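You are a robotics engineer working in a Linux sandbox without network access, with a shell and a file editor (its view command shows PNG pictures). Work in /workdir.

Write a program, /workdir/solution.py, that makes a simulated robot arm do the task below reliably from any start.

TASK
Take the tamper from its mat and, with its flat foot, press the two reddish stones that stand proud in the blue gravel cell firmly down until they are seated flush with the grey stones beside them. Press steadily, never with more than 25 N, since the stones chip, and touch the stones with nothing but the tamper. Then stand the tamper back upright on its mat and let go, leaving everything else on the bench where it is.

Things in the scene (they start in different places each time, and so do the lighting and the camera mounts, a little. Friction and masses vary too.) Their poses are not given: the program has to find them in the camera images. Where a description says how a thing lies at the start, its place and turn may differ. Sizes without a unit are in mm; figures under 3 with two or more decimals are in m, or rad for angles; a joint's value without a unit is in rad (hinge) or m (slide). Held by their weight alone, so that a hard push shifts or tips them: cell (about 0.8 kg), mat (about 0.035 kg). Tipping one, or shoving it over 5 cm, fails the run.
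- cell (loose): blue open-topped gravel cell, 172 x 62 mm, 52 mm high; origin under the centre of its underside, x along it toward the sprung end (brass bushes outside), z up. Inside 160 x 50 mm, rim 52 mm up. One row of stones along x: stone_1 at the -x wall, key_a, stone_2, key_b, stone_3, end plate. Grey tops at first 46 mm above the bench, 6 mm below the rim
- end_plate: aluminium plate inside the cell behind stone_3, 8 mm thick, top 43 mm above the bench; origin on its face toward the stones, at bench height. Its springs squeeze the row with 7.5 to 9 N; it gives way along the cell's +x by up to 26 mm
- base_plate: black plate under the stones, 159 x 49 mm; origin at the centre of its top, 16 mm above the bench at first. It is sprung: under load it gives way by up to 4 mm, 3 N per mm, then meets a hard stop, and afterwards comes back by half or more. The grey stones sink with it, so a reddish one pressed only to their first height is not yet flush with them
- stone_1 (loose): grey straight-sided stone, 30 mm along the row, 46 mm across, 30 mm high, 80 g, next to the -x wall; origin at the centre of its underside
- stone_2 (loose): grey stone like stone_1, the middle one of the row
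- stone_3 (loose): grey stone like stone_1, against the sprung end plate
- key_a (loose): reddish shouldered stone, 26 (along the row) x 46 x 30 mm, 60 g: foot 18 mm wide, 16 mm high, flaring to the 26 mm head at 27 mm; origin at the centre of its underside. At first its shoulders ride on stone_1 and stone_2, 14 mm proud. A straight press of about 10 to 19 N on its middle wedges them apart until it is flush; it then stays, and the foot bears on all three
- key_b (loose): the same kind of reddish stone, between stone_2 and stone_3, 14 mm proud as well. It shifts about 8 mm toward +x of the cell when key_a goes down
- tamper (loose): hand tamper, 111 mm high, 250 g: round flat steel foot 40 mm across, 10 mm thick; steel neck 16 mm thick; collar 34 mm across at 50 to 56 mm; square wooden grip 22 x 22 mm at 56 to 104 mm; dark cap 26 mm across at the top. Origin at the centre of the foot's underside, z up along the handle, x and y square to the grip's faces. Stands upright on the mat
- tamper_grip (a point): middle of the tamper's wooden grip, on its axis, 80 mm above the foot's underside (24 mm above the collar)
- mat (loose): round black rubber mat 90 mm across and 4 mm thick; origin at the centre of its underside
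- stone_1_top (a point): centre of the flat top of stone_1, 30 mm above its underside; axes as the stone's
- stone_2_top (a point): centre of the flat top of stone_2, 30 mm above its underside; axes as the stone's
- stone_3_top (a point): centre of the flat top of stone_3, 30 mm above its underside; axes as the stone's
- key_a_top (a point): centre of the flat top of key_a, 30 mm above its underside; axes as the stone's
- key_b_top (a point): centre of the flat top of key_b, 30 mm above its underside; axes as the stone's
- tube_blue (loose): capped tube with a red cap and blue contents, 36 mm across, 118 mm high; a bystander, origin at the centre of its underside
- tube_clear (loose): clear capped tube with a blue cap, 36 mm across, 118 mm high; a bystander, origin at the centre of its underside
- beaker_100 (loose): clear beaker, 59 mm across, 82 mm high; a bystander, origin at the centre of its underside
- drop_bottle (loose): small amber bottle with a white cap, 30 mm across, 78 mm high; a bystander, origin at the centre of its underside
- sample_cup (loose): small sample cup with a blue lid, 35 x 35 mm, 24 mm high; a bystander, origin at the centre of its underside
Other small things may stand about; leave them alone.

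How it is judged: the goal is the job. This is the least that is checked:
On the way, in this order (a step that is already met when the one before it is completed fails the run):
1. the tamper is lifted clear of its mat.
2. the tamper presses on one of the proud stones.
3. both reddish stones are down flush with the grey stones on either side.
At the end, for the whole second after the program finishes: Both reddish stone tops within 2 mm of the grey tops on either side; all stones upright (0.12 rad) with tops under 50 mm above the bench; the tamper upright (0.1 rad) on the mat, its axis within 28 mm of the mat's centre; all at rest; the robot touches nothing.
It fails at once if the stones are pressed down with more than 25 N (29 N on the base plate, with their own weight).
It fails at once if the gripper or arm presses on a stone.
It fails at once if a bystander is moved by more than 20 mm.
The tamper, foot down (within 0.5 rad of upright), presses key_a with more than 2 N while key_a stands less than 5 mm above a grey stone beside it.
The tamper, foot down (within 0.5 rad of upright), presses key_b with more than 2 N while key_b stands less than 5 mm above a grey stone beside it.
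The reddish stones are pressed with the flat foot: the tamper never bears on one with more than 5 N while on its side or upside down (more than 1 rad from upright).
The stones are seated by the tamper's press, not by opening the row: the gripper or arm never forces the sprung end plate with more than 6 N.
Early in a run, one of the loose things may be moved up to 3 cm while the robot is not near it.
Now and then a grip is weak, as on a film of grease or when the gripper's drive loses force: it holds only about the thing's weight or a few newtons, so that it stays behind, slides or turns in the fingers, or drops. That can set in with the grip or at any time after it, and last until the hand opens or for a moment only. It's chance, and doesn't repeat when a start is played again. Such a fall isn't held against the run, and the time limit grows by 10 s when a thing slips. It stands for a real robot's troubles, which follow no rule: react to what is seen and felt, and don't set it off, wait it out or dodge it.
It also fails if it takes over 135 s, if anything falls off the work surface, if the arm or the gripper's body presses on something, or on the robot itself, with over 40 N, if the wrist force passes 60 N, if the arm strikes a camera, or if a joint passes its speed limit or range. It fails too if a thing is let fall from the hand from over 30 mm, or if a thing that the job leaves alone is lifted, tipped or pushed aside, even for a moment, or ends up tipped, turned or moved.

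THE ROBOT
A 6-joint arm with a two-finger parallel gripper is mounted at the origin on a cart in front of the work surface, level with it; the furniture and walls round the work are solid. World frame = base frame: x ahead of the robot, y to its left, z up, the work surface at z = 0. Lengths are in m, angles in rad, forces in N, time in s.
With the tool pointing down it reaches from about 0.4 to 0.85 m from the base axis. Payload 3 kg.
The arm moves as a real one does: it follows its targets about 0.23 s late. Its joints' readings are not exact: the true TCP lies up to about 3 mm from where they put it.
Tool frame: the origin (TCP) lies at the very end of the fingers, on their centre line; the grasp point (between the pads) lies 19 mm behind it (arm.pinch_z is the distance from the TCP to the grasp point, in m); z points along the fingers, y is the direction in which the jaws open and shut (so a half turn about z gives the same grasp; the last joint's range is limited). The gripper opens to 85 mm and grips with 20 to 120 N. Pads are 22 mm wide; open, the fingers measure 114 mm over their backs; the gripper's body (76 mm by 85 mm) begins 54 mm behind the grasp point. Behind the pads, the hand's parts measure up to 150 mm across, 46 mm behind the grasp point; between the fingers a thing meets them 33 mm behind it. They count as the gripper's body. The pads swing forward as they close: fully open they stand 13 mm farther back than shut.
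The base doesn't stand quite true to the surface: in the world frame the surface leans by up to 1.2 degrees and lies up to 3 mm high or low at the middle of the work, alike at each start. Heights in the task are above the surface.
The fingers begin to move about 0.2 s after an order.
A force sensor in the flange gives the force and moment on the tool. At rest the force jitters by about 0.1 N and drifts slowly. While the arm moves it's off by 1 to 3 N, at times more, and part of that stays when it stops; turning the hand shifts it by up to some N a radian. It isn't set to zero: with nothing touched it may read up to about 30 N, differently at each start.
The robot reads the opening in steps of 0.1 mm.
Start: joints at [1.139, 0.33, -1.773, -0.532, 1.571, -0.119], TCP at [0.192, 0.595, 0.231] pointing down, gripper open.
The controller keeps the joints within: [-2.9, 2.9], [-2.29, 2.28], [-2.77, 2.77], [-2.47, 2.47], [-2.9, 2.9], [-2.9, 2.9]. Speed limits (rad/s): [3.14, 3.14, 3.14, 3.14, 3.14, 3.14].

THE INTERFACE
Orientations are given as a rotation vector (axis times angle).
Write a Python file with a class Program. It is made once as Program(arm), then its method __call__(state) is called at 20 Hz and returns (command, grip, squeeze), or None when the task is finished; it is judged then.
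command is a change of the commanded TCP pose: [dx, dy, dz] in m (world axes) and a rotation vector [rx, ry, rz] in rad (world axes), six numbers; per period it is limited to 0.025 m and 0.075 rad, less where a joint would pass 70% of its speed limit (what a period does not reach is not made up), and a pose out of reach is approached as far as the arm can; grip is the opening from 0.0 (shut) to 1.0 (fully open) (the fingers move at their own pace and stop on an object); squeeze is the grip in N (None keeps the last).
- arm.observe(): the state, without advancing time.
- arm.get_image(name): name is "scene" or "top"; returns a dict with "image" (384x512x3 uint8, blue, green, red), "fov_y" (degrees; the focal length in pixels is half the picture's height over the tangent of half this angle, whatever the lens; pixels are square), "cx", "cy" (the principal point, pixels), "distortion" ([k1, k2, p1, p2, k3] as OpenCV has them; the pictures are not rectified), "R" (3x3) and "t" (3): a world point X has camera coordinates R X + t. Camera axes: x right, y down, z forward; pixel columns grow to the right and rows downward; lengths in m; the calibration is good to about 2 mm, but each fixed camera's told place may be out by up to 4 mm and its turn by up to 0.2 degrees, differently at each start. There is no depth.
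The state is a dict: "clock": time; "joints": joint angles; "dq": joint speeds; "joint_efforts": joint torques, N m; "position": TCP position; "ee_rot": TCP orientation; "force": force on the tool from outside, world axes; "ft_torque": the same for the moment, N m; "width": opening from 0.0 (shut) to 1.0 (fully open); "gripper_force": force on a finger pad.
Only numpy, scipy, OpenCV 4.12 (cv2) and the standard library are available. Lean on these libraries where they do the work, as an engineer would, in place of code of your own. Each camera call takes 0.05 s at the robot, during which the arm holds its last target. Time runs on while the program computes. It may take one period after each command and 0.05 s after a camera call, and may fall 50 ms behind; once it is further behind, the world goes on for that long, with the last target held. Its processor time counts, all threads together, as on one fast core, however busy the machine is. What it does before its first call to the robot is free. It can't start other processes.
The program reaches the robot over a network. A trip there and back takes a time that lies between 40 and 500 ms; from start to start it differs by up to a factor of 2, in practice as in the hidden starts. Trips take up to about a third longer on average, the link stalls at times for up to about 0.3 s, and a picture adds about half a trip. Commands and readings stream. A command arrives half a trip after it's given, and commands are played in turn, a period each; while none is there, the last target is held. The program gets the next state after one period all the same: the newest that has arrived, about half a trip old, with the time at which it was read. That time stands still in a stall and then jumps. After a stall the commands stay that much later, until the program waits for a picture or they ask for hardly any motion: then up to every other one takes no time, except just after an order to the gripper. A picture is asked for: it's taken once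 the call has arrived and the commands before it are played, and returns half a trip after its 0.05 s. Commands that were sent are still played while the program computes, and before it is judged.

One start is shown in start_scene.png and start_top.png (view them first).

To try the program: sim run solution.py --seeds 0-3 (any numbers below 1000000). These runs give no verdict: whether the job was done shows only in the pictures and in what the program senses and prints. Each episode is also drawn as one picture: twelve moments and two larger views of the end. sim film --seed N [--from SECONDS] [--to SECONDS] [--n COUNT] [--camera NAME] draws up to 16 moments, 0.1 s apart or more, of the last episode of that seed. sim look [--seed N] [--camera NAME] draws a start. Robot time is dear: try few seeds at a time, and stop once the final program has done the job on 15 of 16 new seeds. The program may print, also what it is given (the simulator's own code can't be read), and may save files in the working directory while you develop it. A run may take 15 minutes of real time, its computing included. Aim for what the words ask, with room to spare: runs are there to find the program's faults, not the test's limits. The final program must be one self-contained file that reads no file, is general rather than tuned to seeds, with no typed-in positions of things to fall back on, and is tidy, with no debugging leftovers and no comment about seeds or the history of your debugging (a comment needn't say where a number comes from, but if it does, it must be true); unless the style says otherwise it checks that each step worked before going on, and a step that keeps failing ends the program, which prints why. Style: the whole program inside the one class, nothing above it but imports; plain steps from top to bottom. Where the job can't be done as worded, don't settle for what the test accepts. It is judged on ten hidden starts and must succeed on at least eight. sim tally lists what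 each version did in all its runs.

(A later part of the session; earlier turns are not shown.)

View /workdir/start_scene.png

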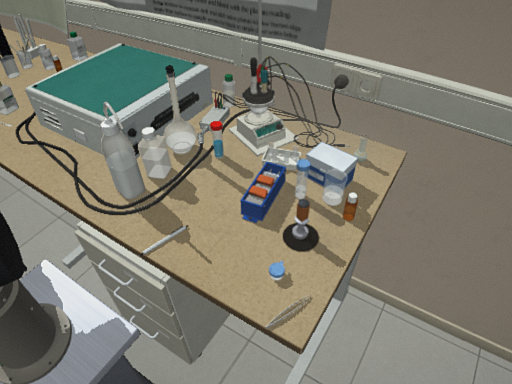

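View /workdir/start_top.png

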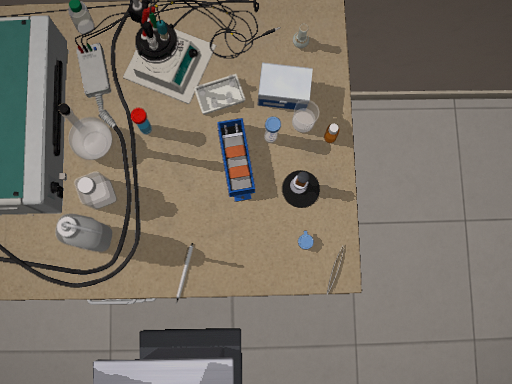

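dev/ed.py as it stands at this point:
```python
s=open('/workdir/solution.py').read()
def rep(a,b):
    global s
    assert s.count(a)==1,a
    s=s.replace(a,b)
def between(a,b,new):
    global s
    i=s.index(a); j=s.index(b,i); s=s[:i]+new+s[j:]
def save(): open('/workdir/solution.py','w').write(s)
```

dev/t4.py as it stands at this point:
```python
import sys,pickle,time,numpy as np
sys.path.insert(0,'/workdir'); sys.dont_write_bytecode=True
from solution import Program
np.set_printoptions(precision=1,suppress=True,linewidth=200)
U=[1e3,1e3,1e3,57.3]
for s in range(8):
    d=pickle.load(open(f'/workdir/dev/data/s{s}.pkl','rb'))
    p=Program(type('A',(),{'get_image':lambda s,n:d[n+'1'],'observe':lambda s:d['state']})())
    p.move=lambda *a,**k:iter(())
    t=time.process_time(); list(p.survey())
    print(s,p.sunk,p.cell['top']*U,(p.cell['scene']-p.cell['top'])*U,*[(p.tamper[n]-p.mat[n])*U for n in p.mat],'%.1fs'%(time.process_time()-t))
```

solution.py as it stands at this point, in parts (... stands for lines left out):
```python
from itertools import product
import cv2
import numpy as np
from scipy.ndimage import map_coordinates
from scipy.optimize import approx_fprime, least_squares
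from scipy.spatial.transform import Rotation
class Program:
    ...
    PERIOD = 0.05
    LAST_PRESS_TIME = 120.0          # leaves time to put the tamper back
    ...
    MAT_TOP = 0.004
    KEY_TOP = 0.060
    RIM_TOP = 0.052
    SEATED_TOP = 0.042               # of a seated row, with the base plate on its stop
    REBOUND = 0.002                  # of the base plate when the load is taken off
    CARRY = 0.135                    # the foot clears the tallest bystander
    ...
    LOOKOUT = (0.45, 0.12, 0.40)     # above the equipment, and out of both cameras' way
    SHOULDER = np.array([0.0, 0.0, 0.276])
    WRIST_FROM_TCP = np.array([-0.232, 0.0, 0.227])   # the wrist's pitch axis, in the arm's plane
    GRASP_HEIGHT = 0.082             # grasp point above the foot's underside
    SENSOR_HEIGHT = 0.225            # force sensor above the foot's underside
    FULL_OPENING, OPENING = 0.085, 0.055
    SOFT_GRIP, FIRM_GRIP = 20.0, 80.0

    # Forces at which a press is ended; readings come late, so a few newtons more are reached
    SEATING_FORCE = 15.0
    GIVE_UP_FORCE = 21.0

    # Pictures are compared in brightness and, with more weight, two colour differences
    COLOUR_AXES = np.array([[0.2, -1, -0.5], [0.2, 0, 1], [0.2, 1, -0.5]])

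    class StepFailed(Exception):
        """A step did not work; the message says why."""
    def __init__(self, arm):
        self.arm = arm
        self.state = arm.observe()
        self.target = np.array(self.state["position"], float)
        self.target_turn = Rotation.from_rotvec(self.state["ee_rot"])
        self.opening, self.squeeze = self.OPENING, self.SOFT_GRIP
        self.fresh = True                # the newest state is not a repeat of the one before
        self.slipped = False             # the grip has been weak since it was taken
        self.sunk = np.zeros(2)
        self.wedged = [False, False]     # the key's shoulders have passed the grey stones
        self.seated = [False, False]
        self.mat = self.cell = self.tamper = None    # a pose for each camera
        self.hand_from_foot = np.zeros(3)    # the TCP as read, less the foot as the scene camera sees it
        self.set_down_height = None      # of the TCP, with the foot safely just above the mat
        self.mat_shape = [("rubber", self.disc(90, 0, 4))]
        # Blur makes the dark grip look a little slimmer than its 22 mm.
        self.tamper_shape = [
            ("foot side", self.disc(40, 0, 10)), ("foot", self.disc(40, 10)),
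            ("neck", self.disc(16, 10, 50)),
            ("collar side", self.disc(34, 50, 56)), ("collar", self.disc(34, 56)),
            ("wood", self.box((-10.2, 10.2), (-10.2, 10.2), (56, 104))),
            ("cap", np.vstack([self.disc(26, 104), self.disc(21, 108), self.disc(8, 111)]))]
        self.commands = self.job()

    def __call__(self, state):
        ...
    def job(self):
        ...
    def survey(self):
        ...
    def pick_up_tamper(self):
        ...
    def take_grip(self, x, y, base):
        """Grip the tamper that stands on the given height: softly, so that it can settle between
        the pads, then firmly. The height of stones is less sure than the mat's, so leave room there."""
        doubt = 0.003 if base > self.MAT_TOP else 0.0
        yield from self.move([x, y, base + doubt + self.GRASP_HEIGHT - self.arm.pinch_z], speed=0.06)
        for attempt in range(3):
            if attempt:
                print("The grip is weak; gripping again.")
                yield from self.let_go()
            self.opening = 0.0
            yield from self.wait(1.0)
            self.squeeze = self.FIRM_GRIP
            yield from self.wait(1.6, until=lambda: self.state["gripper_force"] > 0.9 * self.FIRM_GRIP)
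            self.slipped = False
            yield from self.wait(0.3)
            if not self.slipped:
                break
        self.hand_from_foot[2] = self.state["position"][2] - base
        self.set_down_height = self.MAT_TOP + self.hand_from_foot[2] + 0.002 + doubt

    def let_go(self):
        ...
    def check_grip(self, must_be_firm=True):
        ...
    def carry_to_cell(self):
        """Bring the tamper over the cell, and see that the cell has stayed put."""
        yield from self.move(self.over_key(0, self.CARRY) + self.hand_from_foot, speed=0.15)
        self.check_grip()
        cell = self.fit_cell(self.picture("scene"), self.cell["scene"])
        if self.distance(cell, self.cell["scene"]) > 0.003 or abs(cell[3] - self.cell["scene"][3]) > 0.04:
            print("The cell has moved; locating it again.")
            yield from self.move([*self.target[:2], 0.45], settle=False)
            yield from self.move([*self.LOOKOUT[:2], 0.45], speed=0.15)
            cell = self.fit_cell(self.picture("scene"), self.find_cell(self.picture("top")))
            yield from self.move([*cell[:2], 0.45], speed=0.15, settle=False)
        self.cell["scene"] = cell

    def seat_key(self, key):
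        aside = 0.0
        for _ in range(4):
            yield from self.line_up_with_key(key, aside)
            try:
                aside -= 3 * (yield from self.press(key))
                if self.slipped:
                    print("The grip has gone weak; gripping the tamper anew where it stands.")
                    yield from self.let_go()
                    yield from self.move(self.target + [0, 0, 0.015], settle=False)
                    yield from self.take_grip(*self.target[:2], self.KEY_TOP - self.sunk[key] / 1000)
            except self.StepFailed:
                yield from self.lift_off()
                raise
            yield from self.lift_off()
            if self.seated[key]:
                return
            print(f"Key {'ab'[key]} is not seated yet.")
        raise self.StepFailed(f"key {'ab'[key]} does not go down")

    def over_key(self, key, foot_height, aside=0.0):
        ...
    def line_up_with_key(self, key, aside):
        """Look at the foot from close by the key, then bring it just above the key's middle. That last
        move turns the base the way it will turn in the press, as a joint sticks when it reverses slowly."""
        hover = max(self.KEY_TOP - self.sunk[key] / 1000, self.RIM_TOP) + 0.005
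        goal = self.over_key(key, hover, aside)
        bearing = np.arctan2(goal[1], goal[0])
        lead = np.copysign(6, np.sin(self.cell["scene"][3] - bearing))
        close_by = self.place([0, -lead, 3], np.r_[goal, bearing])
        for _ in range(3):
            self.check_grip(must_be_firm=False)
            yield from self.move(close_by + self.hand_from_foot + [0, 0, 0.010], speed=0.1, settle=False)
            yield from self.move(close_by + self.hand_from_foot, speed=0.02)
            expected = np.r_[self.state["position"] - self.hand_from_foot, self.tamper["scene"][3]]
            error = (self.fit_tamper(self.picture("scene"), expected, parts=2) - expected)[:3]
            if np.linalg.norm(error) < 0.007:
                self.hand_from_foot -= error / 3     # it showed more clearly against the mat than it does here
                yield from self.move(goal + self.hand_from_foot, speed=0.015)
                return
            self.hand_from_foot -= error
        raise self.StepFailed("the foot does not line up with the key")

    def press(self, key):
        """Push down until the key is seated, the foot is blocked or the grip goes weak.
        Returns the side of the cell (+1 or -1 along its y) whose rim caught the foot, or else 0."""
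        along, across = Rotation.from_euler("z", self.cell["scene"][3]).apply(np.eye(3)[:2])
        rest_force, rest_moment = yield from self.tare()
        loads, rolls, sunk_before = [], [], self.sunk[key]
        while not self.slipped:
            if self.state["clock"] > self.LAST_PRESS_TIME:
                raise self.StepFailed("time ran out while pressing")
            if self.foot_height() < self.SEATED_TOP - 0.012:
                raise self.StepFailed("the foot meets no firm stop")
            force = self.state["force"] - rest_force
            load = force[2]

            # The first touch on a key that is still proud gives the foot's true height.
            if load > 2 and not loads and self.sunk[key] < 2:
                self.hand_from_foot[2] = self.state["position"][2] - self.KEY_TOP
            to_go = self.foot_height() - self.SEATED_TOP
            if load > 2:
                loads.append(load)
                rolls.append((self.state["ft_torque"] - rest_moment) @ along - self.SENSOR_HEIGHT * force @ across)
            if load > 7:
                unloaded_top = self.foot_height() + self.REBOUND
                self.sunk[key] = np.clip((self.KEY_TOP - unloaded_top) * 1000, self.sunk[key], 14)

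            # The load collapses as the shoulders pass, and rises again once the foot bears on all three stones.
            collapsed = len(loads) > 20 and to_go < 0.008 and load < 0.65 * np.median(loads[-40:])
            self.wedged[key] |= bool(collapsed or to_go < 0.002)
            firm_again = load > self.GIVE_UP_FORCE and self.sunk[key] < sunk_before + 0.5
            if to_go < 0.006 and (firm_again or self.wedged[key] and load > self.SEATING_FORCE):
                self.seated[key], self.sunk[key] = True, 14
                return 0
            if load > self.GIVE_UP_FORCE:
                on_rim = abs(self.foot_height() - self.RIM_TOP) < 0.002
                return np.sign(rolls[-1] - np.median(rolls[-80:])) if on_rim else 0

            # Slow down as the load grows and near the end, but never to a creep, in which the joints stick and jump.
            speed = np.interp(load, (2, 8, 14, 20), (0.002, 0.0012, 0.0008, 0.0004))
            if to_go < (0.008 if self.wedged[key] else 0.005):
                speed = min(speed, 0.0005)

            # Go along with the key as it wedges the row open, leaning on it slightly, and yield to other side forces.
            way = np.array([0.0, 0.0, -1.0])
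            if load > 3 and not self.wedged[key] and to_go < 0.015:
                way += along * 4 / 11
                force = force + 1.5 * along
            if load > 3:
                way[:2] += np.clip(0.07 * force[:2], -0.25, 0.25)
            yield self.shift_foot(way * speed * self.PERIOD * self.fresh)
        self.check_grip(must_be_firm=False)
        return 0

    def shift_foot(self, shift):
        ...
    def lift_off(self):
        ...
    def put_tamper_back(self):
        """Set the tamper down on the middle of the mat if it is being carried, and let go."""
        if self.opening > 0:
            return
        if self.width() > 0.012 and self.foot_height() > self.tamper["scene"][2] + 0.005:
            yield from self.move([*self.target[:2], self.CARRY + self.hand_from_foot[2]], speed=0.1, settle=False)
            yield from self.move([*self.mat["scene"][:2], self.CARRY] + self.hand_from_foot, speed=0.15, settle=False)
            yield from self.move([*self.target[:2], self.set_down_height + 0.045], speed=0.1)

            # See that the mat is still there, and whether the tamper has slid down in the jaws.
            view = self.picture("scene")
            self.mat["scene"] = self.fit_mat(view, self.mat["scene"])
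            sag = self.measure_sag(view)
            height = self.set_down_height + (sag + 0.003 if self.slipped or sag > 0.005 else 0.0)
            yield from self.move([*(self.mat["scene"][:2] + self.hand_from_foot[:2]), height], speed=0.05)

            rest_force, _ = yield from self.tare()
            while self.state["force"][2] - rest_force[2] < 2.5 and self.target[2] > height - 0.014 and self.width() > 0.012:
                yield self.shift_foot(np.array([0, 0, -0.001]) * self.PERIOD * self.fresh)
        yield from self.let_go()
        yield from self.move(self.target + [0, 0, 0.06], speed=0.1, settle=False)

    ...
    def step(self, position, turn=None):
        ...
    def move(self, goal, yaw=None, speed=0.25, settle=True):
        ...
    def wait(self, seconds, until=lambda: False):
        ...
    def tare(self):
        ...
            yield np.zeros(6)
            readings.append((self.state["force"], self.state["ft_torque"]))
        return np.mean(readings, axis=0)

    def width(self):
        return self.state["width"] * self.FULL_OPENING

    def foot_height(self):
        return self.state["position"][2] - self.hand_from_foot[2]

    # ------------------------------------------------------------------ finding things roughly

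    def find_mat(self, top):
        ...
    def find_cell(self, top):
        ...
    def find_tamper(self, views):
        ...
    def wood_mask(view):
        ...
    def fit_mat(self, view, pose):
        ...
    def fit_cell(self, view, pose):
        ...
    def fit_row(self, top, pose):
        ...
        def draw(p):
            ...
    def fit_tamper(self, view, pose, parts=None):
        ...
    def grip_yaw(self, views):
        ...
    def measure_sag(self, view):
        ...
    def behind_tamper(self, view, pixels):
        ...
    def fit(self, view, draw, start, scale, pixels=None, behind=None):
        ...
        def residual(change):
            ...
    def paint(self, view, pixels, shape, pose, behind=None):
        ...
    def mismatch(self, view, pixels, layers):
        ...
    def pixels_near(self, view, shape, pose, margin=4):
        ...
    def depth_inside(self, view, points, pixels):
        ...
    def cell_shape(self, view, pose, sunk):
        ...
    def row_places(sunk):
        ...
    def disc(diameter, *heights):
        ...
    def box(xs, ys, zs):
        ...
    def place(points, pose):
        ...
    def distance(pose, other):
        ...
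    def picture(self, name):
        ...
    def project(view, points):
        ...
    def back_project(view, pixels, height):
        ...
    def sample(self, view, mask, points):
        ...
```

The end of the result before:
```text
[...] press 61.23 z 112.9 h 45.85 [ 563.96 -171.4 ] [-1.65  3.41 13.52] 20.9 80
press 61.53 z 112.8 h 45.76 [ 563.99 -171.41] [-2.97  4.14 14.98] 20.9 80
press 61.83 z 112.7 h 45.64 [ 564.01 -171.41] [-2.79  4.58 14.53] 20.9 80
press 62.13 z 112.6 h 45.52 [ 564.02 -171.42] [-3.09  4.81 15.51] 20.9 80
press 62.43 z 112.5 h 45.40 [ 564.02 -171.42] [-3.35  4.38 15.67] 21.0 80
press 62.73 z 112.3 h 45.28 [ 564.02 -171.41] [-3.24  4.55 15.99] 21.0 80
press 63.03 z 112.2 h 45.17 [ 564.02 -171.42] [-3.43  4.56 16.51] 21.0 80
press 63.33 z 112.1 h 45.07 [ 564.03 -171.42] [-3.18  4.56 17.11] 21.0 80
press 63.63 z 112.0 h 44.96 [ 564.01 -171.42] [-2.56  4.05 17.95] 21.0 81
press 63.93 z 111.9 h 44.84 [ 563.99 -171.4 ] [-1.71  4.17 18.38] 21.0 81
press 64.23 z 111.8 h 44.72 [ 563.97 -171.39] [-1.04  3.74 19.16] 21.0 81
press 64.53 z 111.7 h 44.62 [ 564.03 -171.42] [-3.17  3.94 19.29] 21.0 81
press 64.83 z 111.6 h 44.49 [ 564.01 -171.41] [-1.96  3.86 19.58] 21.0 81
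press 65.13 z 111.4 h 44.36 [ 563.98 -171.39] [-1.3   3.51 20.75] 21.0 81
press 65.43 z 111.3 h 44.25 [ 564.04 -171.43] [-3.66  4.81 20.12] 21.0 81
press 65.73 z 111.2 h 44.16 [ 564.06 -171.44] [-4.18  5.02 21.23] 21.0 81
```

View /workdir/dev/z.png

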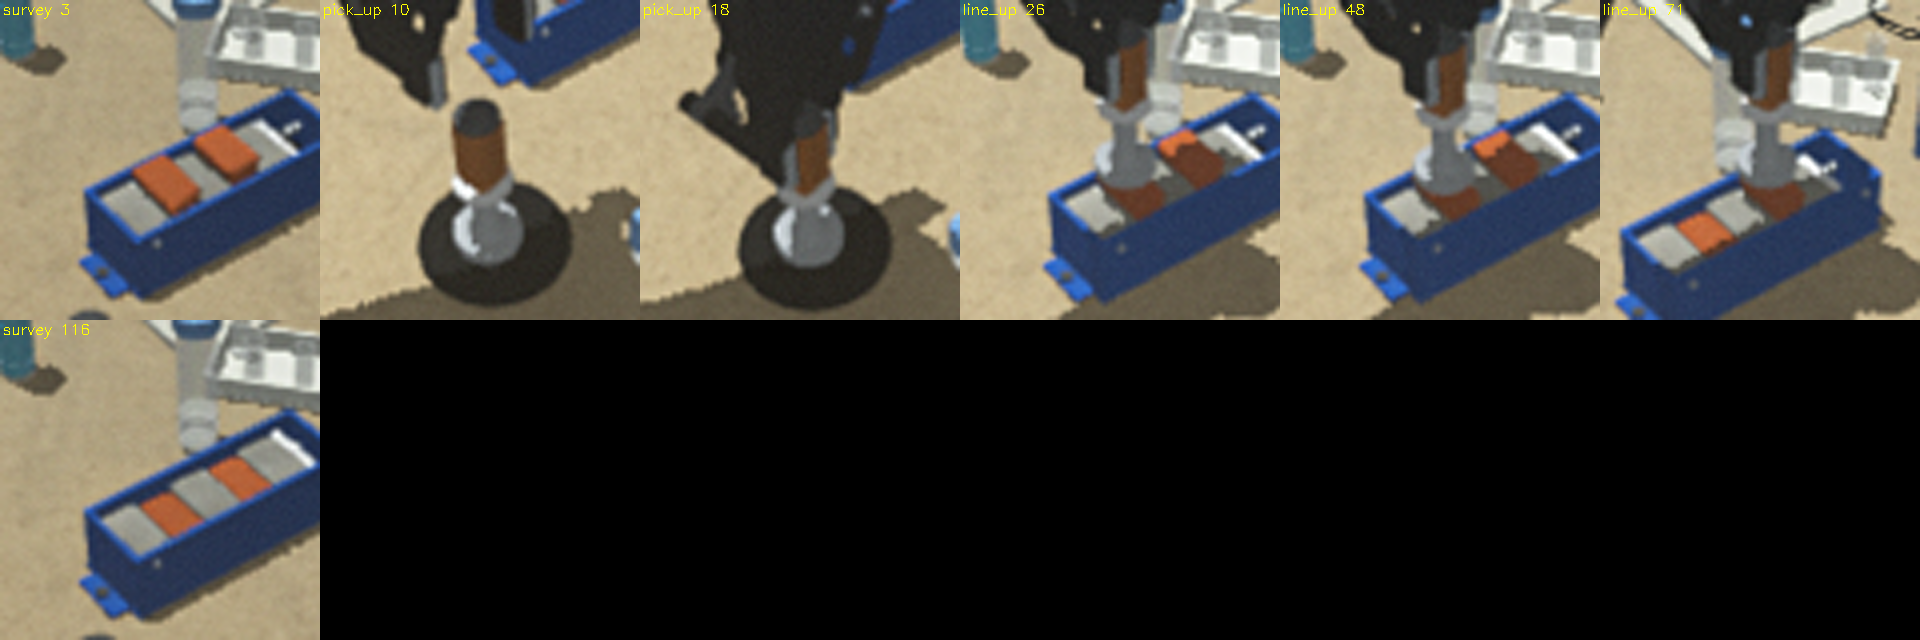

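```bash
cd /workdir/dev; python3 - <<'E'
from ed import *
rep('''        hover = max(self.KEY_TOP - self.sunk[key] / 1000, self.RIM_TOP) + 0.005
        goal = self.over_key(key, hover, aside)
''','''        goal = self.over_key(key, self.KEY_TOP + 0.006, aside)   # a key pressed only part way may spring back up
''')
rep("GIVE_UP_FORCE = 21.0","GIVE_UP_FORCE = 20.5")
rep('''speed=0.15)
        self.check_grip()
''','''speed=0.15)
        self.check_grip()
        self.hanging_force = np.array(self.state["force"])
''')
rep('''        loads, rolls, sunk_before''','''        if rest_force[2] > self.hanging_force[2] + 3:            # the foot is touching already
            rest_force = self.hanging_force
        loads, rolls, sunk_before''')
rep('''- self.KEY_TOP
''','''- self.KEY_TOP
                self.height_felt = True
''')
rep("collapsed or to_go < 0.002)","collapsed or self.height_felt and to_go < 0.002)")
rep("        self.set_down_height = self.MAT_TOP","        self.height_felt = False\n        self.set_down_height = self.MAT_TOP")
between("        self.fresh = True ","        self.mat_shape =",'''        self.fresh = True                    # the newest state is not a repeat of the one before
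        self.slipped = False                 # the grip has been weak since it was taken
        self.sunk = np.zeros(2)              # how far each key's top is below its first height
        self.wedged = [False, False]         # the key's shoulders have passed the grey stones
        self.seated = [False, False]
        self.mat = self.cell = self.tamper = None    # a pose for each camera
        self.hand_from_foot = np.zeros(3)    # the TCP as read, less the foot as the scene camera sees it
        self.height_felt = False             # its z comes from touching a key
        self.set_down_height = None          # of the TCP, with the foot safely just above the mat
        self.hanging_force = None            # the wrist's reading with the tamper in the air
''')
save()
E
cat > inject.txt <<'E'

Traced=Program
class Program(Traced):
    id=None; t_inj=None; once=False
    def __call__(self,s):
        c=s['clock']; mode={'182829':'weak','208504':'staydrop'}.get(self.id)
        if self.t_inj is None:
            if mode=='weak' and self.tag=='press' and self.foot_height()<.051: self.t_inj=c
            if mode=='staydrop' and self.tag=='lift_off': self.t_inj=c
            if self.t_inj: print('INJECT',mode,c)
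        if self.t_inj and c<self.t_inj+.6 and mode=='weak': s=dict(s,gripper_force=15.)
        r=super().__call__(s)
        if self.t_inj and mode=='staydrop' and not self.once:
            self.once=self.opening>0; r=(r[0],.65,r[2])
        return r
    def width(self):
        return 0. if self.id=='208504' and self.t_inj and not self.once and self.state['width']>.4 else super().width()
    def survey(self):
        yield from super().survey()
        if not self.once and self.id in('177732','184941'):
            self.once=True
            for d in ([self.cell] if self.id=='177732' else [self.mat,self.tamper]):
                for n in d: d[n]=d[n]+[.02,-.015,0,0]
E
cd ..; python3 dev/t4.py | tail -1; cat solution.py dev/wrap.txt dev/inject.txt > dev/injected.py; sim run dev/injected.py --seeds 0,7,2,3
```

```text
7 [0.  0.4] [ 548.7 -156.7    0.   347.6] [-4.3 -0.8  0.   0.4] [-6.8  1.6  4.  39.9] [-6.3  1.7  4.  39.9] 1.5s
seed 0: ran (125.45 s, 2.12 s of it while the program computed)
  peaks (forces smoothed over 0.04 s; joint_speed as a share of its limit): {'wrist_N': 24.56, 'joint_speed': 0.58}
  printed:
    id 182829
      3.3 survey sunk [0.  0.6] cell [ 598.3 -185.5    0.   337.7] mat [ 397.4 -229.9] tamper [-1.7  4.2  4.  80. ]
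     16.3 pick_up_tamper [ 0.8  0.2 63.9] w 21.0
     18.5 carry_to_cell [ 0.8  0.2 63.9] w 21.0
     23.5 line_up_with_key [ 0.8  0.9 63.9] w 21.0
    INJECT weak 36.7083
     36.7 press peak [ 2.5  1.2 15.2] 0 h 50.9 [False, False] [False, False] [ 0.8  0.9 66.8]
    The grip has gone weak; gripping the tamper anew where it stands.
     42.9 lift_off PEAK 12.3 hmin 52.9 after -0.5
    Key a is not seated yet.
     46.9 line_up_with_key [ 0.8  1.2 67.4] w 20.9
     70.6 press peak [ 4.9  2.3 16.4] 0 h 45.6 [True, False] [True, False] [ 0.8  1.2 67.4]
     72.5 lift_off PEAK 15.8 hmin 45.4 after -0.7
     77.0 line_up_with_key [ 1.1  1.3 67.4] w 20.9
    100.7 press peak [ 3.8  1.6 15.5] 0 h 44.7 [True, True] [True, True] [ 1.1  1.3 68.4]
    102.6 lift_off PEAK 15.5 hmin 44.5 after -0.7
          sag 0.0 [ 392.3 -232.6]
    117.6 put_tamper_back peak [11.6  6.2 23.3] None h 1.9 [True, True] [True, True] [ 1.1  1.3 68.4]
    121.2 survey sunk [14. 14.] cell [ 598.2 -185.5    0.   337.8] mat [ 397.4 -229.9] tamper [-1.6 -0.8  4.  79.6]
    Both keys are seated and the tamper stands on its mat.
    held width 20.9..21.0 force 78..81
seed 7: ran (112.89 s, 2.81 s of it while the program computed)
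  peaks (forces smoothed over 0.04 s; joint_speed as a share of its limit): {'wrist_N': 13.84, 'joint_speed': 0.38}
  printed:
    id 208504
      3.2 survey sunk [0.  0.4] cell [ 548.7 -156.7    0.   347.6] mat [ 510.3 -257.6] tamper [-6.8  1.6  4.  39.9]
     14.7 pick_up_tamper [ 1.1 -0.9 64. ] w 21.0
     16.2 carry_to_cell [ 1.1 -0.9 64. ] w 21.0
     20.3 line_up_with_key [ 1.9 -0.1 64. ] w 21.0
     48.0 press peak [ 5.   2.4 16.3] 0 h 43.1 [True, False] [True, False] [ 1.9 -0.1 64.4]
    INJECT staydrop 48.0917
     49.8 lift_off PEAK 15.2 hmin 42.9 after 2.3
    Step failed: the jaws are 0.0 mm apart, not flat on the tamper's grip.
     50.4 put_tamper_back peak [1.5 0.4 0.4] None h 86.3 [True, False] [True, False] [ 1.9 -0.1 64.4]
     53.0 survey sunk [14.   2.1] cell [ 548.6 -156.7    0.   347.6] mat [ 510.3 -257.6] tamper [ -1.4 109.9  46.   42.2]
     63.0 pick_up_tamper [ 1.4 -1.3 66.9] w 21.0
     64.0 carry_to_cell [ 1.4 -1.3 66.9] w 21.0
     68.2 line_up_with_key [ 2.7 -0.6 66.9] w 21.0
     93.9 press peak [ 3.3  2.4 18. ] 0 h 46.0 [np.True_, True] [np.True_, True] [ 2.7 -0.6 66.9]
     95.5 lift_off PEAK 15.3 hmin 45.9 after -0.9
          sag 0.004 [ 507.3 -256.9]
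    106.2 put_tamper_back peak [ 5.4  3.6 11.9] None h 8.2 [np.True_, True] [np.True_, True] [ 2.7 -0.6 66.9]
    109.5 survey sunk [14. 14.] cell [ 548.7 -156.7    0.   347.6] mat [ 510.3 -257.6] tamper [ 1.7  2.6  4.  42.6]
    Both keys are seated and the tamper stands on its mat.
    held width 21.0..55.3 force 0..81
seed 2: ran (108.33 s, 2.46 s of it while the program computed)
  peaks (forces smoothed over 0.04 s; joint_speed as a share of its limit): {'wrist_N': 14.24, 'joint_speed': 0.38}
  printed:
    id 177732
      3.3 survey sunk [0.  0.5] cell [ 506.8 -116.6    0.   341.4] mat [ 536.5 -251.1] tamper [-7.4 -3.9  4.  16.2]
     15.3 pick_up_tamper [ 2.9 -5.6 63.8] w 21.0
    The cell has moved; locating it again.
     24.5 carry_to_cell [ 2.9 -5.6 63.8] w 21.0
     30.6 line_up_with_key [ 3.3 -5.3 63.8] w 21.0
     57.6 press peak [ 3.5  1.9 16.7] 0 h 43.4 [True, False] [True, False] [ 3.3 -5.3 63.1]
     59.4 lift_off PEAK 15.5 hmin 43.2 after -0.1
     63.4 line_up_with_key [ 4.2 -4.9 63.1] w 21.0
     89.3 press peak [ 3.7  2.1 17.2] 0 h 44.5 [True, True] [True, True] [ 4.2 -4.9 62. ]
     91.1 lift_off PEAK 15.6 hmin 44.3 after -0.5
          sag 0.004 [ 531.4 -248.7]
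    101.4 put_tamper_back peak [ 7.5  4.5 14.8] None h 5.4 [True, True] [True, True] [ 4.2 -4.9 62. ]
    104.7 survey sunk [14. 14.] cell [ 506.9 -116.8    0.   341.5] mat [ 536.5 -251.1] tamper [ 0.2  0.3  4.  16.2]
    Both keys are seated and the tamper stands on its mat.
    held width 21.0..21.0 force 78..80
seed 3: ran (112.94 s, 2.5 s of it while the program computed)
  peaks (forces smoothed over 0.04 s; joint_speed as a share of its limit): {'wrist_N': 13.57, 'joint_speed': 0.3}
  printed:
    id 184941
      3.3 survey sunk [0.  0.4] cell [ 583.4 -181.     0.     4. ] mat [ 597.5 -376.3] tamper [ 2.4 -1.5  4.   8.3]
    Step failed: the tamper is no longer where it was seen.
     14.4 survey sunk [0.  0.4] cell [ 583.4 -181.     0.     4. ] mat [ 597.5 -376.3] tamper [ 2.4 -1.5  4.   8.3]
     27.1 pick_up_tamper [-1.4 -2.6 64. ] w 21.0
     29.4 carry_to_cell [-1.4 -2.6 64. ] w 21.0
     34.1 line_up_with_key [-0.7 -2.7 64. ] w 21.0
     60.5 press peak [ 2.9  2.7 15.8] 0 h 43.1 [True, False] [True, False] [-0.7 -2.7 63. ]
     62.4 lift_off PEAK 15.9 hmin 42.9 after -0.4
     66.5 line_up_with_key [ 0.3 -2.5 63. ] w 21.0
     92.1 press peak [ 2.4  3.  15. ] 0 h 43.8 [True, True] [True, True] [ 0.3 -2.5 62.1]
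     94.0 lift_off PEAK 15.6 hmin 43.6 after -0.7
          sag 0.004 [ 600.9 -370.5]
    105.2 put_tamper_back peak [ 3.1  3.9 12. ] None h 5.2 [True, True] [True, True] [ 0.3 -2.5 62.1]
    109.2 survey sunk [14. 14.] cell [ 583.3 -181.1    0.     3.9] mat [ 597.4 -376.2] tamper [1.9 1.3 4.  8.5]
    Both keys are seated and the tamper stands on its mat.
    held width 21.0..21.0 force 78..80
seed 0 drawn, picture: /workdir/pics/film_28_0.png
seed 2 drawn, picture: /workdir/pics/film_28_2.png
seed 3 drawn, picture: /workdir/pics/film_28_3.png
seed 7 drawn, picture: /workdir/pics/film_28_7.png
4 run
```

```bash
cd /workdir/dev; python3 - <<'E'
from ed import *
rep("self.sunk[key] < 2:","self.sunk[key] < 3.5:")
between('            while self.state["force"][2] - rest_force[2] < 2.5',"        yield from self.let_go()",'''            while self.state["force"][2] - rest_force[2] < 2.5 and self.target[2] > height - 0.014 and self.holding():
                yield self.shift_foot(np.array([0, 0, -0.0008]) * self.PERIOD * self.fresh)
''')
rep("if self.width() > 0.012 and","if self.holding() and")
rep("    def foot_height(self):","    def holding(self):\n        return self.width() > 0.012\n\n    def foot_height(self):")
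rep("True, 14\n","True, 14\n                print(f\"Key {'ab'[key]} is seated; it took up to {max(loads):.1f} N.\")\n")
save()
E
cd ..; python3 dev/t4.py | tail -1; awk 'length>120{print FILENAME": "FNR}' solution.py; sed -n 1,345p solution.py; sim run solution.py --seeds 100-103
```

```text
7 [0.  0.4] [ 548.7 -156.7    0.   347.6] [-4.3 -0.8  0.   0.4] [-6.8  1.6  4.  39.9] [-6.3  1.7  4.  39.9] 1.2s
from itertools import product

import cv2
import numpy as np
from scipy.ndimage import map_coordinates
from scipy.optimize import approx_fprime, least_squares
from scipy.spatial.transform import Rotation


class Program:
    """Seats the two reddish stones (the keys) with the tamper, then stands it back on its mat.

    The steps are generators that yield one command per period. A pose is (x, y, z, yaw).
    Lengths are in m, except for shapes and for how far a key has sunk, which are in mm.
    """

    PERIOD = 0.05
    LAST_PRESS_TIME = 120.0          # leaves time to put the tamper back

    # Heights above the bench
    MAT_TOP = 0.004
    KEY_TOP = 0.060
    RIM_TOP = 0.052
    SEATED_TOP = 0.042               # of a seated row, with the base plate on its stop
    REBOUND = 0.002                  # of the base plate when the load is taken off
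    CARRY = 0.135                    # the foot clears the tallest bystander

    # Arm and hand
    LOOKOUT = (0.45, 0.12, 0.40)     # above the equipment, and out of both cameras' way
    SHOULDER = np.array([0.0, 0.0, 0.276])
    WRIST_FROM_TCP = np.array([-0.232, 0.0, 0.227])   # the wrist's pitch axis, in the arm's plane
    GRASP_HEIGHT = 0.082             # grasp point above the foot's underside
    SENSOR_HEIGHT = 0.225            # force sensor above the foot's underside
    FULL_OPENING, OPENING = 0.085, 0.055
    SOFT_GRIP, FIRM_GRIP = 20.0, 80.0

    # Forces at which a press is ended; readings come late, so a few newtons more are reached
    SEATING_FORCE = 15.0
    GIVE_UP_FORCE = 20.5

    # Pictures are compared in brightness and, with more weight, two colour differences
    COLOUR_AXES = np.array([[0.2, -1, -0.5], [0.2, 0, 1], [0.2, 1, -0.5]])

    class StepFailed(Exception):
        """A step did not work; the message says why."""

    def __init__(self, arm):
        self.arm = arm
        self.state = arm.observe()
        self.target = np.array(self.state["position"], float)
        self.target_turn = Rotation.from_rotvec(self.state["ee_rot"])
        self.opening, self.squeeze = self.OPENING, self.SOFT_GRIP
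        self.fresh = True                    # the newest state is not a repeat of the one before
        self.slipped = False                 # the grip has been weak since it was taken
        self.sunk = np.zeros(2)              # how far each key's top is below its first height
        self.wedged = [False, False]         # the key's shoulders have passed the grey stones
        self.seated = [False, False]
        self.mat = self.cell = self.tamper = None    # a pose for each camera
        self.hand_from_foot = np.zeros(3)    # the TCP as read, less the foot as the scene camera sees it
        self.height_felt = False             # its z comes from touching a key
        self.set_down_height = None          # of the TCP, with the foot safely just above the mat
        self.hanging_force = None            # the wrist's reading with the tamper in the air
        self.mat_shape = [("rubber", self.disc(90, 0, 4))]
        # Blur makes the dark grip look a little slimmer than its 22 mm.
        self.tamper_shape = [
            ("foot side", self.disc(40, 0, 10)), ("foot", self.disc(40, 10)),
            ("neck", self.disc(16, 10, 50)),
            ("collar side", self.disc(34, 50, 56)), ("collar", self.disc(34, 56)),
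            ("wood", self.box((-10.2, 10.2), (-10.2, 10.2), (56, 104))),
            ("cap", np.vstack([self.disc(26, 104), self.disc(21, 108), self.disc(8, 111)]))]
        self.commands = self.job()

    def __call__(self, state):
        self.fresh = state["clock"] > self.state["clock"]
        self.state = state
        self.slipped |= state["gripper_force"] < 0.8 * self.FIRM_GRIP
        command = next(self.commands, None)
        if command is None:
            return None
        return command, self.opening / self.FULL_OPENING, self.squeeze

    # ------------------------------------------------------------------ the job

    def job(self):
        try:
            yield from self.survey()
            for _ in range(4):
                try:
                    yield from self.pick_up_tamper()
                    yield from self.carry_to_cell()
                    for key in (0, 1):
                        if not self.seated[key]:
                            yield from self.seat_key(key)
                except self.StepFailed as reason:
                    print(f"Step failed: {reason}.")
                yield from self.put_tamper_back()
                if self.state["clock"] > self.LAST_PRESS_TIME + 4:
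                    raise self.StepFailed(f"no time for another look, {sum(self.seated)} of 2 keys felt seated")
                yield from self.survey()
                if all(self.seated) and self.distance(self.tamper["top"], self.mat["top"]) < 0.02:
                    print("Both keys are seated and the tamper stands on its mat.")
                    return
            raise self.StepFailed("four rounds did not get the job done")
        except self.StepFailed as reason:
            print(f"Stopped: {reason}.")

    def survey(self):
        """With the arm out of the way, locate the mat, the tamper and the cell. Poses are kept
        per camera, since each camera's error cancels between things that it sees itself."""
        yield from self.move([*self.target[:2], 0.34], settle=False)
        yield from self.move(self.LOOKOUT, yaw=0.3)
        views = {name: self.picture(name) for name in ("top", "scene")}
        top = views["top"]

        mat = self.find_mat(top)
        self.mat = {name: self.fit_mat(view, mat) for name, view in views.items()}

        cell, self.sunk = self.fit_row(top, self.fit_cell(top, self.find_cell(top)))
        self.seated = [felt and sunk > 8 for felt, sunk in zip(self.seated, self.sunk)]
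        self.wedged = [felt and sunk > 8 for felt, sunk in zip(self.wedged, self.sunk)]
        self.sunk[self.seated] = 14
        self.cell = {name: self.fit_cell(view, cell) for name, view in views.items()}

        tamper = self.find_tamper(views)
        self.tamper = {name: self.fit_tamper(view, tamper[name]) for name, view in views.items()}
        yaw = self.grip_yaw(views)
        self.tamper = {name: self.fit_tamper(view, np.r_[self.tamper[name][:3], yaw])
                       for name, view in views.items()}

    def pick_up_tamper(self):
        x, y, base, yaw = (self.tamper["top"] + self.tamper["scene"]) / 2

        # Hover, and make sure that it still stands there.
        yield from self.move([x, y, 0.30], yaw=yaw, settle=False)
        yield from self.move([x, y, base + 0.135], speed=0.2)
        view = self.picture("scene")
        before = self.fit_tamper(view, self.tamper["scene"], parts=4)
        in_sight = self.sample(view, self.wood_mask(view), self.place([0, 0, 80], before))[0] > 0.5
        if not in_sight or self.distance(before, self.tamper["scene"]) > 0.005:
            raise self.StepFailed("the tamper is no longer where it was seen")

        yield from self.take_grip(x, y, base)
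        self.check_grip()

        # The jaws shift the tamper; measure where its foot now is.
        after = self.fit_tamper(self.picture("scene"), before, parts=4)
        self.hand_from_foot = self.state["position"] - after[:3]
        self.check_grip()

        yield from self.move([x, y, self.CARRY + self.hand_from_foot[2]], speed=0.1, settle=False)

    def take_grip(self, x, y, base):
        """Grip the tamper that stands on the given height: softly, so that it can settle between
        the pads, then firmly. The height of stones is less sure than the mat's, so leave room there."""
        doubt = 0.003 if base > self.MAT_TOP else 0.0
        yield from self.move([x, y, base + doubt + self.GRASP_HEIGHT - self.arm.pinch_z], speed=0.06)
        for attempt in range(3):
            if attempt:
                print("The grip is weak; gripping again.")
                yield from self.let_go()
            self.opening = 0.0
            yield from self.wait(1.0)
            self.squeeze = self.FIRM_GRIP
            yield from self.wait(1.6, until=lambda: self.state["gripper_force"] > 0.9 * self.FIRM_GRIP)
            self.slipped = False
            yield from self.wait(0.3)
            if not self.slipped:
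                break
        self.hand_from_foot[2] = self.state["position"][2] - base
        self.height_felt = False
        self.set_down_height = self.MAT_TOP + self.hand_from_foot[2] + 0.002 + doubt

    def let_go(self):
        self.opening, self.squeeze = self.OPENING, self.SOFT_GRIP
        yield from self.wait(3.0, until=lambda: self.width() > self.OPENING - 0.003)

    def check_grip(self, must_be_firm=True):
        if not 0.019 < self.width() < 0.023:
            raise self.StepFailed(f"the jaws are {self.width() * 1000:.1f} mm apart, not flat on the tamper's grip")
        if must_be_firm and self.slipped:
            raise self.StepFailed("the grip has gone weak")

    def carry_to_cell(self):
        """Bring the tamper over the cell, and see that the cell has stayed put."""
        yield from self.move(self.over_key(0, self.CARRY) + self.hand_from_foot, speed=0.15)
        self.check_grip()
        self.hanging_force = np.array(self.state["force"])
        cell = self.fit_cell(self.picture("scene"), self.cell["scene"])
        if self.distance(cell, self.cell["scene"]) > 0.003 or abs(cell[3] - self.cell["scene"][3]) > 0.04:
            print("The cell has moved; locating it again.")
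            yield from self.move([*self.target[:2], 0.45], settle=False)
            yield from self.move([*self.LOOKOUT[:2], 0.45], speed=0.15)
            cell = self.fit_cell(self.picture("scene"), self.find_cell(self.picture("top")))
            yield from self.move([*cell[:2], 0.45], speed=0.15, settle=False)
        self.cell["scene"] = cell

    def seat_key(self, key):
        aside = 0.0
        for _ in range(4):
            yield from self.line_up_with_key(key, aside)
            try:
                aside -= 3 * (yield from self.press(key))
                if self.slipped:
                    print("The grip has gone weak; gripping the tamper anew where it stands.")
                    yield from self.let_go()
                    yield from self.move(self.target + [0, 0, 0.015], settle=False)
                    yield from self.take_grip(*self.target[:2], self.KEY_TOP - self.sunk[key] / 1000)
            except self.StepFailed:
                yield from self.lift_off()
                raise
            yield from self.lift_off()
            if self.seated[key]:
                return
            print(f"Key {'ab'[key]} is not seated yet.")
        raise self.StepFailed(f"key {'ab'[key]} does not go down")

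    def over_key(self, key, foot_height, aside=0.0):
        """The foot's position above a key, as the scene camera sees it."""
        along = self.row_places(self.sunk)[key]
        return self.place([along, aside, foot_height * 1000], self.cell["scene"])

    def line_up_with_key(self, key, aside):
        """Look at the foot from close by the key, then bring it just above the key's middle. That last
        move turns the base the way it will turn in the press, as a joint sticks when it reverses slowly."""
        goal = self.over_key(key, self.KEY_TOP + 0.006, aside)   # a key pressed only part way may spring back up
        bearing = np.arctan2(goal[1], goal[0])
        lead = np.copysign(6, np.sin(self.cell["scene"][3] - bearing))
        close_by = self.place([0, -lead, 3], np.r_[goal, bearing])
        for _ in range(3):
            self.check_grip(must_be_firm=False)
            yield from self.move(close_by + self.hand_from_foot + [0, 0, 0.010], speed=0.1, settle=False)
            yield from self.move(close_by + self.hand_from_foot, speed=0.02)
            expected = np.r_[self.state["position"] - self.hand_from_foot, self.tamper["scene"][3]]
            error = (self.fit_tamper(self.picture("scene"), expected, parts=2) - expected)[:3]
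            if np.linalg.norm(error) < 0.007:
                self.hand_from_foot -= error / 3     # it showed more clearly against the mat than it does here
                yield from self.move(goal + self.hand_from_foot, speed=0.015)
                return
            self.hand_from_foot -= error
        raise self.StepFailed("the foot does not line up with the key")

    def press(self, key):
        """Push down until the key is seated, the foot is blocked or the grip goes weak.
        Returns the side of the cell (+1 or -1 along its y) whose rim caught the foot, or else 0."""
        along, across = Rotation.from_euler("z", self.cell["scene"][3]).apply(np.eye(3)[:2])
        rest_force, rest_moment = yield from self.tare()
        if rest_force[2] > self.hanging_force[2] + 3:            # the foot is touching already
            rest_force = self.hanging_force
        loads, rolls, sunk_before = [], [], self.sunk[key]
        while not self.slipped:
            if self.state["clock"] > self.LAST_PRESS_TIME:
                raise self.StepFailed("time ran out while pressing")
            if self.foot_height() < self.SEATED_TOP - 0.012:
                raise self.StepFailed("the foot meets no firm stop")
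            force = self.state["force"] - rest_force
            load = force[2]

            # The first touch on a key that is still proud gives the foot's true height.
            if load > 2 and not loads and self.sunk[key] < 3.5:
                self.hand_from_foot[2] = self.state["position"][2] - self.KEY_TOP
                self.height_felt = True
            to_go = self.foot_height() - self.SEATED_TOP
            if load > 2:
                loads.append(load)
                rolls.append((self.state["ft_torque"] - rest_moment) @ along - self.SENSOR_HEIGHT * force @ across)
            if load > 7:
                unloaded_top = self.foot_height() + self.REBOUND
                self.sunk[key] = np.clip((self.KEY_TOP - unloaded_top) * 1000, self.sunk[key], 14)

            # The load collapses as the shoulders pass, and rises again once the foot bears on all three stones.
            collapsed = len(loads) > 20 and to_go < 0.008 and load < 0.65 * np.median(loads[-40:])
            self.wedged[key] |= bool(collapsed or self.height_felt and to_go < 0.002)
            firm_again = load > self.GIVE_UP_FORCE and self.sunk[key] < sunk_before + 0.5
            if to_go < 0.006 and (firm_again or self.wedged[key] and load > self.SEATING_FORCE):
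                self.seated[key], self.sunk[key] = True, 14
                print(f"Key {'ab'[key]} is seated; it took up to {max(loads):.1f} N.")
                return 0
            if load > self.GIVE_UP_FORCE:
                on_rim = abs(self.foot_height() - self.RIM_TOP) < 0.002
                return np.sign(rolls[-1] - np.median(rolls[-80:])) if on_rim else 0

            # Slow down as the load grows and near the end, but never to a creep, in which the joints stick and jump.
            speed = np.interp(load, (2, 8, 14, 20), (0.002, 0.0012, 0.0008, 0.0004))
            if to_go < (0.008 if self.wedged[key] else 0.005):
                speed = min(speed, 0.0005)

            # Go along with the key as it wedges the row open, leaning on it slightly, and yield to other side forces.
            way = np.array([0.0, 0.0, -1.0])
            if load > 3 and not self.wedged[key] and to_go < 0.015:
                way += along * 4 / 11
                force = force + 1.5 * along
            if load > 3:
                way[:2] += np.clip(0.07 * force[:2], -0.25, 0.25)
            yield self.shift_foot(way * speed * self.PERIOD * self.fresh)
        self.check_grip(must_be_firm=False)
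        return 0

    def shift_foot(self, shift):
        """The command that shifts the foot a little with the elbow held still. In a straight press the
        elbow would hardly turn, and its friction would then drag the foot off its line."""
        plane = Rotation.from_euler("z", self.state["joints"][0])
        axes = plane.apply([[0, 0, 1], [0, 1, 0], [0, 1, 0]])
        pivots = np.array([self.SHOULDER, self.SHOULDER, self.target + plane.apply(self.WRIST_FROM_TCP)])
        shaft = np.array([0, 0, self.hand_from_foot[2]])
        turn = np.linalg.solve(np.cross(axes, self.target - shaft - pivots).T, shift) @ axes
        return self.step(self.target + shift + np.cross(turn, shaft), Rotation.from_rotvec(turn) * self.target_turn)

    def lift_off(self):
        """Unload by swinging the shoulder alone. In a straight lift the wrist breaks free of its
        friction before the shoulder does, which for a moment presses the foot down harder."""
        position, turn = self.target, self.target_turn
        axis = Rotation.from_euler("z", self.state["joints"][0]).apply([0, -1, 0])
        for angle in np.linspace(0, 0.025, 9)[1:]:
            swing = Rotation.from_rotvec(axis * angle)
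            yield self.step(self.SHOULDER + swing.apply(position - self.SHOULDER), swing * turn)
        clear = [*position[:2], self.KEY_TOP + 0.02 + self.hand_from_foot[2]]
        yield from self.move(clear, yaw=self.tamper["scene"][3], speed=0.05)

    def put_tamper_back(self):
        """Set the tamper down on the middle of the mat if it is being carried, and let go."""
        if self.opening > 0:
            return
        if self.holding() and self.foot_height() > self.tamper["scene"][2] + 0.005:
            yield from self.move([*self.target[:2], self.CARRY + self.hand_from_foot[2]], speed=0.1, settle=False)
            yield from self.move([*self.mat["scene"][:2], self.CARRY] + self.hand_from_foot, speed=0.15, settle=False)
            yield from self.move([*self.target[:2], self.set_down_height + 0.045], speed=0.1)

            # See that the mat is still there, and whether the tamper has slid down in the jaws.
            view = self.picture("scene")
            self.mat["scene"] = self.fit_mat(view, self.mat["scene"])
            sag = self.measure_sag(view)
            height = self.set_down_height + (sag + 0.003 if self.slipped or sag > 0.005 else 0.0)
            yield from self.move([*(self.mat["scene"][:2] + self.hand_from_foot[:2]), height], speed=0.05)

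            rest_force, _ = yield from self.tare()
            while self.state["force"][2] - rest_force[2] < 2.5 and self.target[2] > height - 0.014 and self.holding():
                yield self.shift_foot(np.array([0, 0, -0.0008]) * self.PERIOD * self.fresh)
        yield from self.let_go()
        yield from self.move(self.target + [0, 0, 0.06], speed=0.1, settle=False)

    # ------------------------------------------------------------------ motion

    def step(self, position, turn=None):
        """The command that shifts the target to the given pose."""
        turn = self.target_turn if turn is None else turn
seed 100: ran (6.04 s, 0.11 s of it while the program computed)
  peaks (forces smoothed over 0.04 s; joint_speed as a share of its limit): {'wrist_N': 1.41, 'joint_speed': 0.28}
  printed:
    Stopped: the cell is not in sight.
seed 101: ran (108.17 s, 1.64 s of it while the program computed)
  peaks (forces smoothed over 0.04 s; joint_speed as a share of its limit): {'wrist_N': 13.48, 'joint_speed': 0.33}
  printed:
    Key a is seated; it took up to 15.1 N.
    Key b is seated; it took up to 15.1 N.
    Both keys are seated and the tamper stands on its mat.
seed 102: ran (110.04 s, 2.27 s of it while the program computed)
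  peaks (forces smoothed over 0.04 s; joint_speed as a share of its limit): {'wrist_N': 15.36, 'joint_speed': 0.32}
  printed:
    Key a is seated; it took up to 18.7 N.
    Key b is seated; it took up to 17.6 N.
    Both keys are seated and the tamper stands on its mat.
seed 103: ran (96.12 s, 2.01 s of it while the program computed)
  peaks (forces smoothed over 0.04 s; joint_speed as a share of its limit): {'wrist_N': 14.21, 'joint_speed': 0.51}
  printed:
    Key a is seated; it took up to 15.1 N.
    Key b is seated; it took up to 15.3 N.
    Both keys are seated and the tamper stands on its mat.
seed 100 drawn, picture: /workdir/pics/film_32_100.png
seed 101 drawn, picture: /workdir/pics/film_32_101.png
seed 102 drawn, picture: /workdir/pics/film_32_102.png
seed 103 drawn, picture: /workdir/pics/film_32_103.png
4 run
```

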